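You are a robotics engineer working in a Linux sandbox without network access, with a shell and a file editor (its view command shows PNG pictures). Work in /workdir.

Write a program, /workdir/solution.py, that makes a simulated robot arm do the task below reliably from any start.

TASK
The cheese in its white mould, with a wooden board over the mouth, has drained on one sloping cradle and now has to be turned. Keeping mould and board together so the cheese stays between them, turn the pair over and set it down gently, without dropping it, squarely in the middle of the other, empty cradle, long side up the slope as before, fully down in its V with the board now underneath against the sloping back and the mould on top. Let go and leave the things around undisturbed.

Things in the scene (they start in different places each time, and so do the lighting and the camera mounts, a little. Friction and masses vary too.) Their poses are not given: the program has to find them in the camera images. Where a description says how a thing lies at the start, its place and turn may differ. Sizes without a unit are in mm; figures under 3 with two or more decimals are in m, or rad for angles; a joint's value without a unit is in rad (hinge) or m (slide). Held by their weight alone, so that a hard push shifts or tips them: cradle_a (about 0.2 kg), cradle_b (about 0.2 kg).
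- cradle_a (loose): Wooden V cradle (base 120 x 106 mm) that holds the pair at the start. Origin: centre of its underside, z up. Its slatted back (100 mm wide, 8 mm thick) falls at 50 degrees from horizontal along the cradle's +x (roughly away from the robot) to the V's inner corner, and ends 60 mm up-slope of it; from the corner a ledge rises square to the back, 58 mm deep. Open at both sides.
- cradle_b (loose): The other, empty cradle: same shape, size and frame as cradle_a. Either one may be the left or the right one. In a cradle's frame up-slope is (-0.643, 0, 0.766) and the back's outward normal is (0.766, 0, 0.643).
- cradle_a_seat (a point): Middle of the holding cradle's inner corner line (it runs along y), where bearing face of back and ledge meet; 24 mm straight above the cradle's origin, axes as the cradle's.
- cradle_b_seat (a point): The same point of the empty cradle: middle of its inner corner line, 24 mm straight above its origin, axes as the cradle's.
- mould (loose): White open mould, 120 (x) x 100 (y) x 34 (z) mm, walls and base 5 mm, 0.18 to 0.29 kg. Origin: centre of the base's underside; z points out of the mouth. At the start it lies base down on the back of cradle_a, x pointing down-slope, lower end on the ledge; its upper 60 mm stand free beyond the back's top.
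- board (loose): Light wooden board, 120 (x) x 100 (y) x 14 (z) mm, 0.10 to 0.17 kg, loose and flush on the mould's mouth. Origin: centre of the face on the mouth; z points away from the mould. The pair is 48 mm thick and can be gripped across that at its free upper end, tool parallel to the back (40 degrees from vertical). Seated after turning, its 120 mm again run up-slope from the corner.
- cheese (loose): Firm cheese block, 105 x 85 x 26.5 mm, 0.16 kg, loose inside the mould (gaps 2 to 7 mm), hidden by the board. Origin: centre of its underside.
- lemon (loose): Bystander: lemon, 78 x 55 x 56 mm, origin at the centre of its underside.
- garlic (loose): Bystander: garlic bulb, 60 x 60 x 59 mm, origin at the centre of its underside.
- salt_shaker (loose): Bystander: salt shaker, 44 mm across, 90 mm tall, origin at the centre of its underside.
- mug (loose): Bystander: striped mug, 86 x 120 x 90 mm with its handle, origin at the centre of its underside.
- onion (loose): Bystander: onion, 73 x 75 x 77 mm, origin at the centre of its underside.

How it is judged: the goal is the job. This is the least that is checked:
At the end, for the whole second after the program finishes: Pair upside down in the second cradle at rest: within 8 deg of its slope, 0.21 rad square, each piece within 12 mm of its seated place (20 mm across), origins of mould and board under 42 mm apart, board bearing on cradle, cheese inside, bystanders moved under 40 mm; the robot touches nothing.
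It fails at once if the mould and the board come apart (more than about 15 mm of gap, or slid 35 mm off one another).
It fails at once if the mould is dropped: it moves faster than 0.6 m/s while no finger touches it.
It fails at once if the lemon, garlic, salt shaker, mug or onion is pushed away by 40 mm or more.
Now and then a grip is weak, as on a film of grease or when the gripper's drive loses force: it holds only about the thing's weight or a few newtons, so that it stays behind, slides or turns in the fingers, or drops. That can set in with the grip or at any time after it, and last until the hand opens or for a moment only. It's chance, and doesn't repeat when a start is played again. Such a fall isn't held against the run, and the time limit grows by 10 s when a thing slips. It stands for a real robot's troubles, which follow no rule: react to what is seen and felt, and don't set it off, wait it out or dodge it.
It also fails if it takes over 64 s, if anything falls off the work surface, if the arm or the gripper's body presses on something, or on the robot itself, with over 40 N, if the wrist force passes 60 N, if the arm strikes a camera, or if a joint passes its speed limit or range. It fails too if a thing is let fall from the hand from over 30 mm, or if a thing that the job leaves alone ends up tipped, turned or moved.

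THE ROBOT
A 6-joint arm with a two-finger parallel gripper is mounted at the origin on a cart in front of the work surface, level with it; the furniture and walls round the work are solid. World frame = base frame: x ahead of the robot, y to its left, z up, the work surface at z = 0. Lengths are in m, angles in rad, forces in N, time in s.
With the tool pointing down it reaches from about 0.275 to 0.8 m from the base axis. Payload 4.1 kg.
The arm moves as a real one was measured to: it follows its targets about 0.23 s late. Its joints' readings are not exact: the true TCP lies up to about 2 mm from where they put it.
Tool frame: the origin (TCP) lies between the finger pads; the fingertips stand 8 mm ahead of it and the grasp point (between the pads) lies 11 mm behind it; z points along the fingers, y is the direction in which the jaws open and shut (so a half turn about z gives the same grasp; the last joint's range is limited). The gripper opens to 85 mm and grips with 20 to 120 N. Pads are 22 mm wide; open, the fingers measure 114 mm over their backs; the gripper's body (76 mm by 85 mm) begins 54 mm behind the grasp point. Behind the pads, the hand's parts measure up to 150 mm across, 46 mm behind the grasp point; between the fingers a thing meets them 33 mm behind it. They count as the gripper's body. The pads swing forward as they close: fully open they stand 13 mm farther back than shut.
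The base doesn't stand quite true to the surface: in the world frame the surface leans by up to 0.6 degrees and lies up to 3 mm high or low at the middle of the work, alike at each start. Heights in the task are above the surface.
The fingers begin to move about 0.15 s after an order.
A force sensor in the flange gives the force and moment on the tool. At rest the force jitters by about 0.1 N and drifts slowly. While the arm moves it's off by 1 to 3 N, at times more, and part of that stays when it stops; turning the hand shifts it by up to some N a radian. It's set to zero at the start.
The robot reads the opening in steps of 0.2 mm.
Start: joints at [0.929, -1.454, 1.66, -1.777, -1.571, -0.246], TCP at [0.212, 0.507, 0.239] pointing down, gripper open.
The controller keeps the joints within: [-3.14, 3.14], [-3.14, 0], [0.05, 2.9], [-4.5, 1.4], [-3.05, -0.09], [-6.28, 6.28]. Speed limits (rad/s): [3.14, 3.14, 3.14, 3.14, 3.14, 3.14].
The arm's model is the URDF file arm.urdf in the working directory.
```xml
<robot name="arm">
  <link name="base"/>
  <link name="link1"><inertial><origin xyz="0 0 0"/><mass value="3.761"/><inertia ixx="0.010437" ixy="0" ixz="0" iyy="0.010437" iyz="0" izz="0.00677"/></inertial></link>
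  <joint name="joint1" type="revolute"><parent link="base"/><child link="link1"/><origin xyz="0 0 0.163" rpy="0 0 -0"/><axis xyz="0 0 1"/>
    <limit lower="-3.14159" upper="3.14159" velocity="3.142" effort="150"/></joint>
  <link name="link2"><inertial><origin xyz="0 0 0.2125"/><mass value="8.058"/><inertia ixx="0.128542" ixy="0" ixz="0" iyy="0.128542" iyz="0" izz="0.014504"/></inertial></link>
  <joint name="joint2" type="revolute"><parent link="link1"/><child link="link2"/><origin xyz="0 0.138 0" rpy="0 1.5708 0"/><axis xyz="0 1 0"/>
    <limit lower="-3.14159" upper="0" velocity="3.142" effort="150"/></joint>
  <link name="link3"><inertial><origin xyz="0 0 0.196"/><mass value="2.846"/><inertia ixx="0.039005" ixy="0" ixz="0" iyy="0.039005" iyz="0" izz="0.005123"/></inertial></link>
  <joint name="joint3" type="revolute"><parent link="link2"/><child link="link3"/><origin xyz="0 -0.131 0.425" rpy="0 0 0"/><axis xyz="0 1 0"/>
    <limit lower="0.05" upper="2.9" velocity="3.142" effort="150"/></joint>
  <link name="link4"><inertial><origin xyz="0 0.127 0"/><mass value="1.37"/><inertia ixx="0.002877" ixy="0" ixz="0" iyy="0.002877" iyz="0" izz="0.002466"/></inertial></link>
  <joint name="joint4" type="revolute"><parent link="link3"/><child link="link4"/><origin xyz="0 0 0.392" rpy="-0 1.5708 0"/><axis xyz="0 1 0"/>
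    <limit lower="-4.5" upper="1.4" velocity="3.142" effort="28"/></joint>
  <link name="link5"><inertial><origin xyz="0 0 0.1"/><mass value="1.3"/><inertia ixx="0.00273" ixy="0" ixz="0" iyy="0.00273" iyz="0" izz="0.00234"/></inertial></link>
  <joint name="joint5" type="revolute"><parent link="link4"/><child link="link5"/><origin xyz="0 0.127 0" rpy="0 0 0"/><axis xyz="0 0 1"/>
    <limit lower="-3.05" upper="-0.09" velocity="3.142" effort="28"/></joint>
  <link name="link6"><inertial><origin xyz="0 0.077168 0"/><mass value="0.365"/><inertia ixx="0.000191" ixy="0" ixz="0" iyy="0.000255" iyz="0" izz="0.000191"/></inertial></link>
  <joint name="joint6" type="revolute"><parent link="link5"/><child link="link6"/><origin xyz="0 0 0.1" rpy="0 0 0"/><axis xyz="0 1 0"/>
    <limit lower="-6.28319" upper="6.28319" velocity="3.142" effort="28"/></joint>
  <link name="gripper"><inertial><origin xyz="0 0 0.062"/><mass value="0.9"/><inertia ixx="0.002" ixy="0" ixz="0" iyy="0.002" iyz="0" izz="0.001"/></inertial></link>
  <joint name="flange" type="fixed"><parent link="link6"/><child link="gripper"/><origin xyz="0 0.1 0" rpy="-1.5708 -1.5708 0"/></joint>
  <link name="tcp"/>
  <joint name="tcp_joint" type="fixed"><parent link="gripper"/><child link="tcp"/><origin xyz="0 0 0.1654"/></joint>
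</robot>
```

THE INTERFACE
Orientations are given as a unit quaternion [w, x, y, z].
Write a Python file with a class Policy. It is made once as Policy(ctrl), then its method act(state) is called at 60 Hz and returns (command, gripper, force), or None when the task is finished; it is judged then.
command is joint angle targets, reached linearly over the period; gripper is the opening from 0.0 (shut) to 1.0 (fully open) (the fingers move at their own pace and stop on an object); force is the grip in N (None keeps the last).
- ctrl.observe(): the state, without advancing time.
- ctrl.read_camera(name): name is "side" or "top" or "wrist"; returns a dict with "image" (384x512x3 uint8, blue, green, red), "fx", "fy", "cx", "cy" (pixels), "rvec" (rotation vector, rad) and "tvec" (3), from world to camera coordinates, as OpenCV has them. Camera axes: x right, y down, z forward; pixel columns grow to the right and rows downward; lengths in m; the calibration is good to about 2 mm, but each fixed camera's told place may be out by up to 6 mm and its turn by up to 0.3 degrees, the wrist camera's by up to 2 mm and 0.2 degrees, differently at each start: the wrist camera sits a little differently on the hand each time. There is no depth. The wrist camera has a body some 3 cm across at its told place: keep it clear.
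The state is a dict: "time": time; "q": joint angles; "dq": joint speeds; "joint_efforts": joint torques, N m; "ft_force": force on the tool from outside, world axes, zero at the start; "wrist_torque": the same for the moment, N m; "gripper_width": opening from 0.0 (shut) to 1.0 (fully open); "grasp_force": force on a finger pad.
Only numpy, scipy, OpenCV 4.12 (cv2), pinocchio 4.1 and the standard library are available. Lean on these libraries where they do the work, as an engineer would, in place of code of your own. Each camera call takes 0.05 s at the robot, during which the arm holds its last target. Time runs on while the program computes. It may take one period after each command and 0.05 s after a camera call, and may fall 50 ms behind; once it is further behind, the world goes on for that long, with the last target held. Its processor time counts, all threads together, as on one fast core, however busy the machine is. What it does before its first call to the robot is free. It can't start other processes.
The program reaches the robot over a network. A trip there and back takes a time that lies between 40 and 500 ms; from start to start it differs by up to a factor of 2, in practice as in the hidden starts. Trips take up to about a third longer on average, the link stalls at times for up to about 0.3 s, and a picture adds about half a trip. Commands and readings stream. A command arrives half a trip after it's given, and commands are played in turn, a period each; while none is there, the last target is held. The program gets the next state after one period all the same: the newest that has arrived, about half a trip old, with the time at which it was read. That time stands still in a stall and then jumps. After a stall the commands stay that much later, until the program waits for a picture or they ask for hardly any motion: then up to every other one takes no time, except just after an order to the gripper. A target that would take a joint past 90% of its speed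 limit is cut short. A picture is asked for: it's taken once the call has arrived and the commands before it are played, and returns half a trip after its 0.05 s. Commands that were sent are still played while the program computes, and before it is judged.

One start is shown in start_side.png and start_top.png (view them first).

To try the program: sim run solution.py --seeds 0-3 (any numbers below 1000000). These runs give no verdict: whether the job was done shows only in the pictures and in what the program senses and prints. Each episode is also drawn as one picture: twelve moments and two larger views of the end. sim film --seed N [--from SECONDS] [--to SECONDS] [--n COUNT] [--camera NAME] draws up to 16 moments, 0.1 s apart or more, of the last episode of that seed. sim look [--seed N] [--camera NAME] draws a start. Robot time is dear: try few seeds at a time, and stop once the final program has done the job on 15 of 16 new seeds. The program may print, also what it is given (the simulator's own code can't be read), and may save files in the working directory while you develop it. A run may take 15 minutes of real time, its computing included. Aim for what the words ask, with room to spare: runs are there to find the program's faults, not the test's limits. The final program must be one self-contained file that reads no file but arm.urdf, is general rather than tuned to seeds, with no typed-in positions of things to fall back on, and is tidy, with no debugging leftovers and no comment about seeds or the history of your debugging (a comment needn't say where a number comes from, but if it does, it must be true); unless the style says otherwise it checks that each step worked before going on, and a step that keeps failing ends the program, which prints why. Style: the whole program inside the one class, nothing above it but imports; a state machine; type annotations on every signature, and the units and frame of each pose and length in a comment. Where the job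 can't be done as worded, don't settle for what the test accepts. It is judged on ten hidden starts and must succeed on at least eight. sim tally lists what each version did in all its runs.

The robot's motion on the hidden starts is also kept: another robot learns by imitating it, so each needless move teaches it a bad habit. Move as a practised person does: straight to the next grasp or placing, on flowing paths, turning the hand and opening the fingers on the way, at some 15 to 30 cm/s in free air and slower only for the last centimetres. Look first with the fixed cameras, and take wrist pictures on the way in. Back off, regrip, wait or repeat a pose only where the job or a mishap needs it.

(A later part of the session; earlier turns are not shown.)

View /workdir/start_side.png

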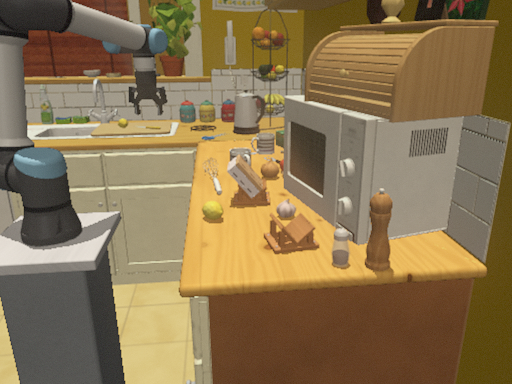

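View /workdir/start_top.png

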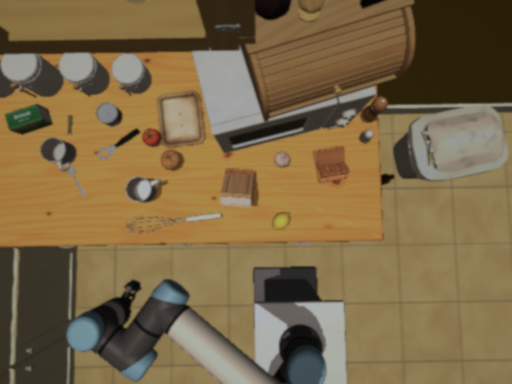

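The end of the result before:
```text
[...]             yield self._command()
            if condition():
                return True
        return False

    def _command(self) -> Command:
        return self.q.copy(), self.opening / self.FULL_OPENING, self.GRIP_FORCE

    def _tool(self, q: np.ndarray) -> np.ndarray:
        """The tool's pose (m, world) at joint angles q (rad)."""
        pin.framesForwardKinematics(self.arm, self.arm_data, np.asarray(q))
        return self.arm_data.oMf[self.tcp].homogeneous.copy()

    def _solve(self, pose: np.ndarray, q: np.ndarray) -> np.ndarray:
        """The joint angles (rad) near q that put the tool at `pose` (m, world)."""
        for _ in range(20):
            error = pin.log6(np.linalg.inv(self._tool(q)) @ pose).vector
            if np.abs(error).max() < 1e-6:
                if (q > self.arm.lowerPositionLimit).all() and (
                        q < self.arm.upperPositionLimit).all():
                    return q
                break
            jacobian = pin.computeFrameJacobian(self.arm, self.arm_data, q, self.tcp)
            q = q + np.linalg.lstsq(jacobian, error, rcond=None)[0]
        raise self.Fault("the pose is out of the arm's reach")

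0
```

```bash
cd /workdir; sim run solution.py --seeds 100-107
```

```text
seed 100: ran (14.41 s, 0.33 s of it while the program computed)
  peaks (forces smoothed over 0.04 s; joint_speed as a share of its limit): {'wrist_N': 7.33, 'joint_speed': 0.49}
  printed:
    The pair lies 0.8 mm and 0.010 rad from its seated place.
    Done: the pair lies turned over in the other cradle.
seed 101: ran (14.94 s, 0.33 s of it while the program computed)
  peaks (forces smoothed over 0.04 s; joint_speed as a share of its limit): {'wrist_N': 8.41, 'joint_speed': 0.62}
  printed:
    The pair lies 1.5 mm and 0.004 rad from its seated place.
    Done: the pair lies turned over in the other cradle.
seed 102: ran (16.3 s, 0.32 s of it while the program computed)
  peaks (forces smoothed over 0.04 s; joint_speed as a share of its limit): {'wrist_N': 12.29, 'joint_speed': 0.57}
  printed:
    The pair lies 2.0 mm and 0.004 rad from its seated place.
    Done: the pair lies turned over in the other cradle.
seed 103: ran (15.81 s, 0.31 s of it while the program computed)
  peaks (forces smoothed over 0.04 s; joint_speed as a share of its limit): {'wrist_N': 11.8, 'joint_speed': 0.66}
  printed:
    The pair lies 0.7 mm and 0.003 rad from its seated place.
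    Done: the pair lies turned over in the other cradle.
seed 104: ran (14.5 s, 0.32 s of it while the program computed)
  peaks (forces smoothed over 0.04 s; joint_speed as a share of its limit): {'wrist_N': 17.36, 'joint_speed': 0.51}
  printed:
    The pair lies 1.0 mm and 0.002 rad from its seated place.
    Done: the pair lies turned over in the other cradle.
seed 105: ran (13.28 s, 0.29 s of it while the program computed)
  peaks (forces smoothed over 0.04 s; joint_speed as a share of its limit): {'wrist_N': 7.55, 'joint_speed': 0.47}
  printed:
    The pair lies 0.5 mm and 0.003 rad from its seated place.
    Done: the pair lies turned over in the other cradle.
seed 106: ran (16.74 s, 0.57 s of it while the program computed)
  peaks (forces smoothed over 0.04 s; joint_speed as a share of its limit): {'wrist_N': 11.8, 'joint_speed': 0.66}
  printed:
    The pair lies 1.8 mm and 0.003 rad from its seated place.
    Done: the pair lies turned over in the other cradle.
seed 107: ran (14.47 s, 0.31 s of it while the program computed)
  peaks (forces smoothed over 0.04 s; joint_speed as a share of its limit): {'wrist_N': 13.09, 'joint_speed': 0.58}
  printed:
    The pair lies 0.8 mm and 0.003 rad from its seated place.
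    Done: the pair lies turned over in the other cradle.
seed 100 drawn, picture: /workdir/pics/film_41_100.png
seed 101 drawn, picture: /workdir/pics/film_41_101.png
seed 102 drawn, picture: /workdir/pics/film_41_102.png
seed 103 drawn, picture: /workdir/pics/film_41_103.png
seed 104 drawn, picture: /workdir/pics/film_41_104.png
seed 105 drawn, picture: /workdir/pics/film_41_105.png
seed 106 drawn, picture: /workdir/pics/film_41_106.png
seed 107 drawn, picture: /workdir/pics/film_41_107.png
8 run
```

```bash
cd /workdir; sim run solution.py --seeds 108-115; cat > dev/m.py <<'E'
import cv2,glob,numpy as np
for k,ss in enumerate((range(100,108),range(108,116))):
    t=[]
    for s in ss:
        im=cv2.imread(sorted(glob.glob(f'pics/film_*_{s}.png'))[-1])
        a=cv2.resize(im[60:180,100:250],(300,240)); b=cv2.resize(im[510:630,1000:1150],(300,240)); c=cv2.resize(im[675:,:600],(320,240))
        r=np.hstack([a,b,c]); cv2.putText(r,str(s),(3,20),0,.7,(255,255,255),2); t.append(r)
    cv2.imwrite(f'pics/{"ab"[k]}.png',np.vstack([np.hstack(t[i:i+2]) for i in range(0,8,2)]))
E
python dev/m.py
```

View /workdir/pics/a.png

View /workdir/pics/b.png

```text
seed 108: ran (14.58 s, 0.29 s of it while the program computed)
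  peaks (forces smoothed over 0.04 s; joint_speed as a share of its limit): {'wrist_N': 9.96, 'joint_speed': 0.69}
  printed:
    The pair lies 0.9 mm and 0.009 rad from its seated place.
    Done: the pair lies turned over in the other cradle.
seed 109: ran (16.85 s, 0.31 s of it while the program computed)
  peaks (forces smoothed over 0.04 s; joint_speed as a share of its limit): {'wrist_N': 15.4, 'joint_speed': 0.59}
  printed:
    The pair lies 1.6 mm and 0.005 rad from its seated place.
    Done: the pair lies turned over in the other cradle.
seed 110: ran (16.06 s, 0.31 s of it while the program computed)
  peaks (forces smoothed over 0.04 s; joint_speed as a share of its limit): {'wrist_N': 7.56, 'joint_speed': 0.54}
  printed:
    The pair lies 1.2 mm and 0.003 rad from its seated place.
    Done: the pair lies turned over in the other cradle.
seed 111: ran (14.87 s, 0.57 s of it while the program computed)
  peaks (forces smoothed over 0.04 s; joint_speed as a share of its limit): {'wrist_N': 11.86, 'joint_speed': 0.48}
  printed:
    The pair lies 1.0 mm and 0.003 rad from its seated place.
    Done: the pair lies turned over in the other cradle.
seed 112: ran (14.97 s, 0.33 s of it while the program computed)
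  peaks (forces smoothed over 0.04 s; joint_speed as a share of its limit): {'wrist_N': 9.84, 'joint_speed': 0.49}
  printed:
    The pair lies 0.9 mm and 0.002 rad from its seated place.
    Done: the pair lies turned over in the other cradle.
seed 113: ran (13.88 s, 0.33 s of it while the program computed)
  peaks (forces smoothed over 0.04 s; joint_speed as a share of its limit): {'wrist_N': 8.44, 'joint_speed': 0.74}
  printed:
    The pair lies 0.8 mm and 0.006 rad from its seated place.
    Done: the pair lies turned over in the other cradle.
seed 114: ran (15.92 s, 0.31 s of it while the program computed)
  peaks (forces smoothed over 0.04 s; joint_speed as a share of its limit): {'wrist_N': 9.23, 'joint_speed': 0.54}
  printed:
    The pair lies 2.4 mm and 0.011 rad from its seated place.
    Done: the pair lies turned over in the other cradle.
seed 115: ran (15.72 s, 0.28 s of it while the program computed)
  peaks (forces smoothed over 0.04 s; joint_speed as a share of its limit): {'wrist_N': 7.26, 'joint_speed': 0.56}
  printed:
    The pair lies 2.7 mm and 0.008 rad from its seated place.
    Done: the pair lies turned over in the other cradle.
seed 108 drawn, picture: /workdir/pics/film_49_108.png
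seed 109 drawn, picture: /workdir/pics/film_49_109.png
seed 110 drawn, picture: /workdir/pics/film_49_110.png
seed 111 drawn, picture: /workdir/pics/film_49_111.png
seed 112 drawn, picture: /workdir/pics/film_49_112.png
seed 113 drawn, picture: /workdir/pics/film_49_113.png
seed 114 drawn, picture: /workdir/pics/film_49_114.png
seed 115 drawn, picture: /workdir/pics/film_49_115.png
8 run
```

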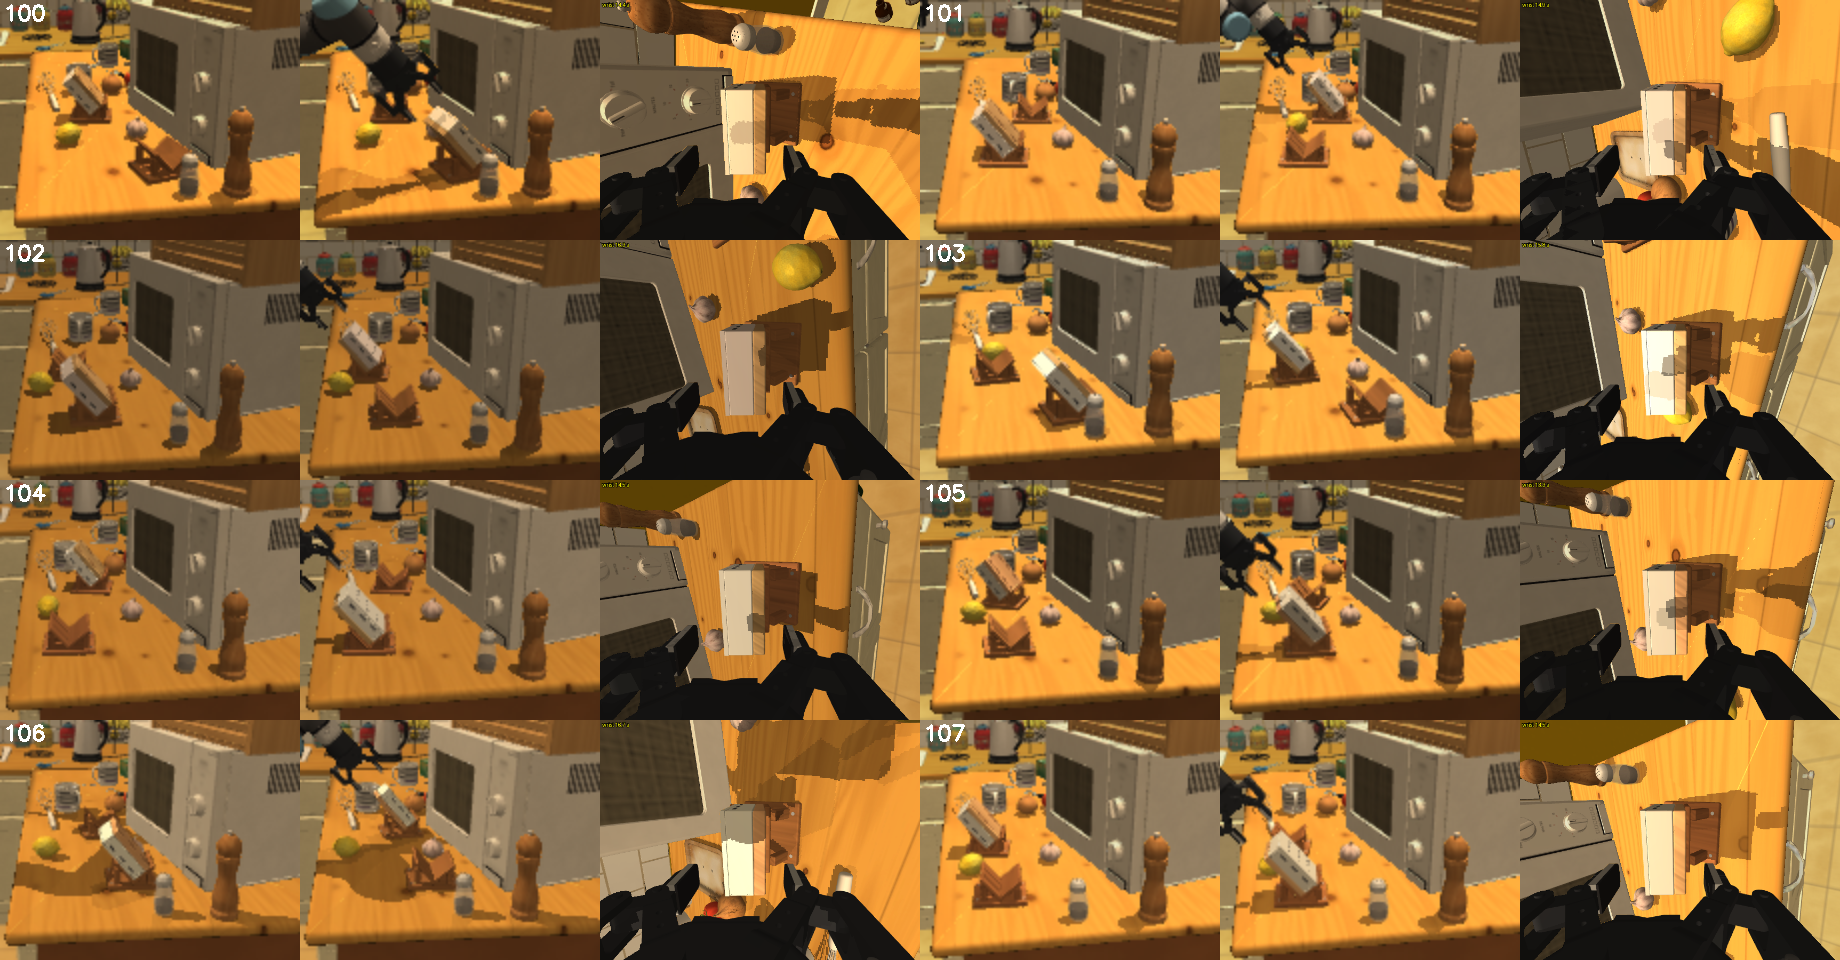

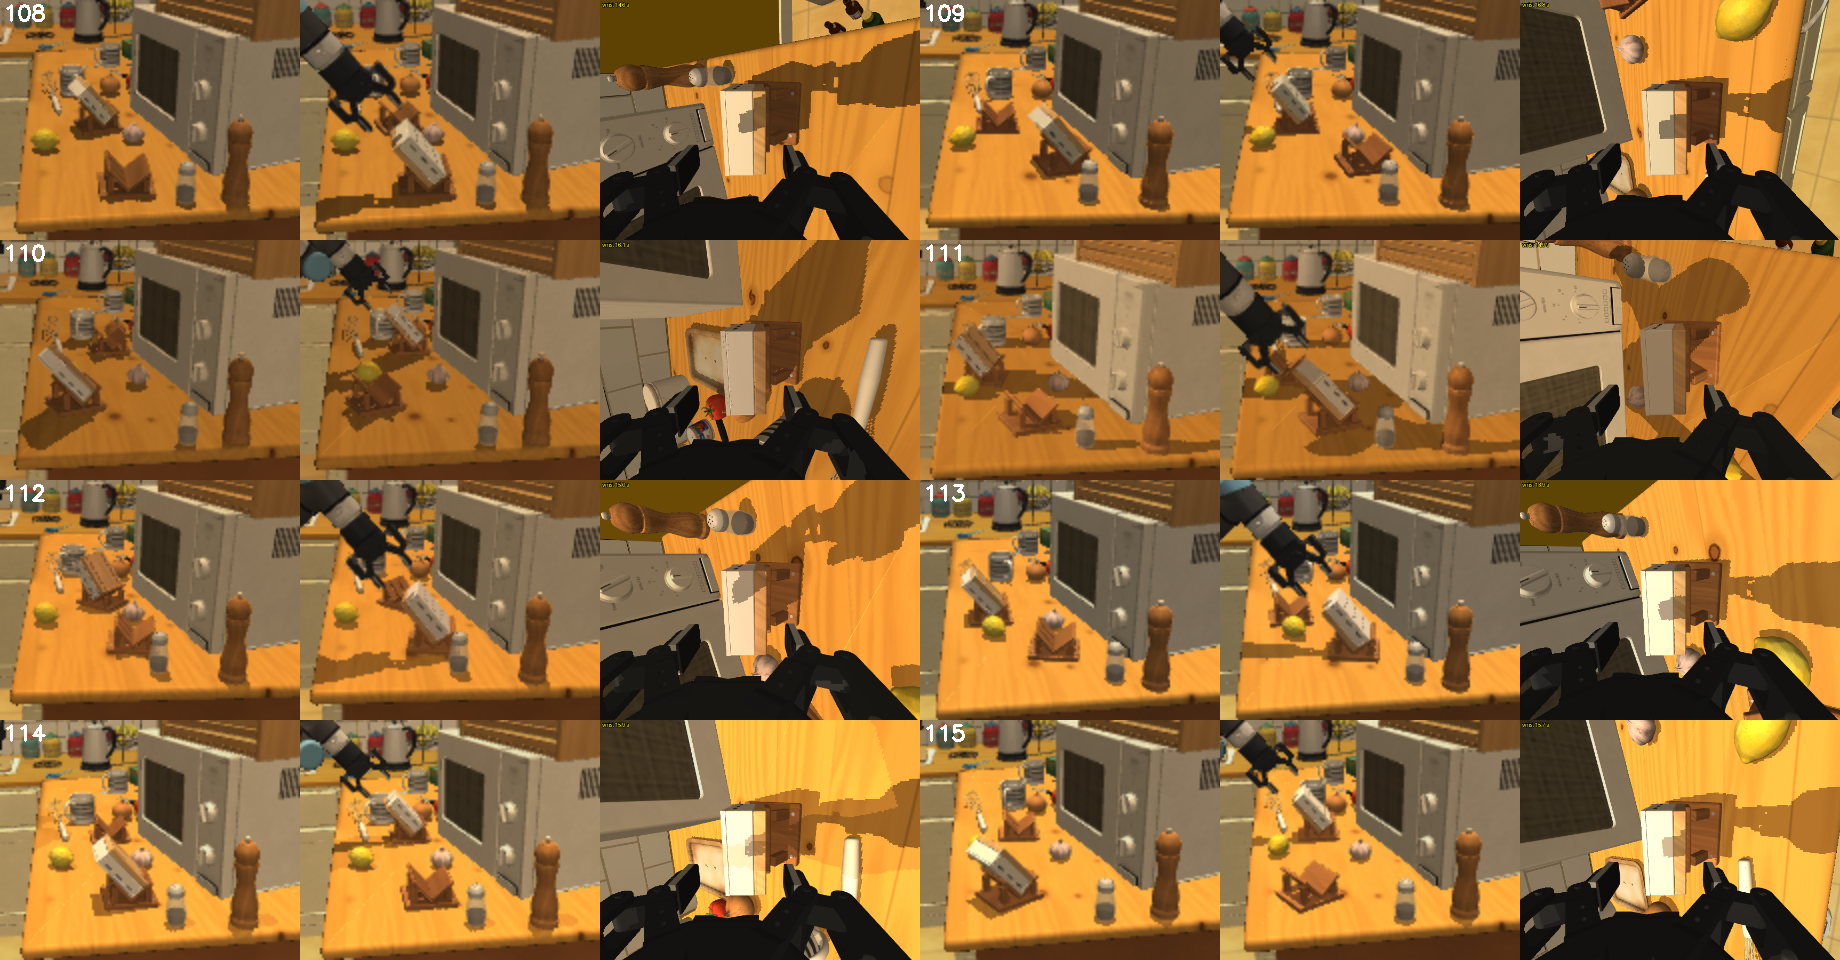

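```bash
cd /workdir; python - <<'E'
import ast
t=ast.parse(open('solution.py').read())
print([type(n).__name__ for n in t.body])
print('unannotated:',[f.name for f in ast.walk(t) if isinstance(f,ast.FunctionDef) and (f.returns is None or any(a.annotation is None for a in f.args.args if a.arg!='self'))], 'lambdas:',sum(isinstance(n,ast.Lambda) for n in ast.walk(t)))
E
grep -niE "seed|debug|pickle|open\(\"" solution.py; sim tally
```

```text
['ImportFrom', 'ImportFrom', 'ImportFrom', 'ImportFrom', 'Import', 'Import', 'Import', 'ImportFrom', 'ClassDef']
unannotated: [] lambdas: 0
version 1, dev/cap.py: 2 runs, on seeds 0-1; peak wrist force 0 N, highest fall 0 mm, largest shift of a thing to be left alone 0 mm
version 2, dev/cap.py: 16 runs, on seeds 2-17; peak wrist force 0 N, highest fall 0 mm, largest shift of a thing to be left alone 0 mm
version 3, dev/close.py: 1 runs, on seeds 1; peak wrist force 1 N, highest fall 0 mm, largest shift of a thing to be left alone 0 mm
version 4, dev/logged.py: 1 runs, on seeds 0; peak wrist force 8 N, highest fall 1 mm, largest shift of a thing to be left alone 0 mm
version 5, dev/logged.py: 8 runs, on seeds 1-8; peak wrist force 15 N, highest fall 1 mm, largest shift of a thing to be left alone 2 mm
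version 6, dev/logged.py: 1 runs, on seeds 9; peak wrist force 10 N, highest fall 1 mm, largest shift of a thing to be left alone 1 mm
version 7, dev/logged.py: 1 runs, on seeds 10; peak wrist force 33 N, highest fall 1 mm, largest shift of a thing to be left alone 0 mm
version 8, dev/logged.py: 1 runs, on seeds 11; peak wrist force 11 N, highest fall 1 mm, largest shift of a thing to be left alone 2 mm
version 9, dev/logged.py: 1 runs, on seeds 12; peak wrist force 11 N, highest fall 7 mm, largest shift of a thing to be left alone 0 mm
version 10, dev/logged.py: 1 runs, on seeds 13; peak wrist force 12 N, highest fall 3 mm, largest shift of a thing to be left alone 2 mm
version 11, solution.py as it stands: 16 runs, on seeds 100-115; peak wrist force 17 N, highest fall 1 mm, largest shift of a thing to be left alone 3 mm
```

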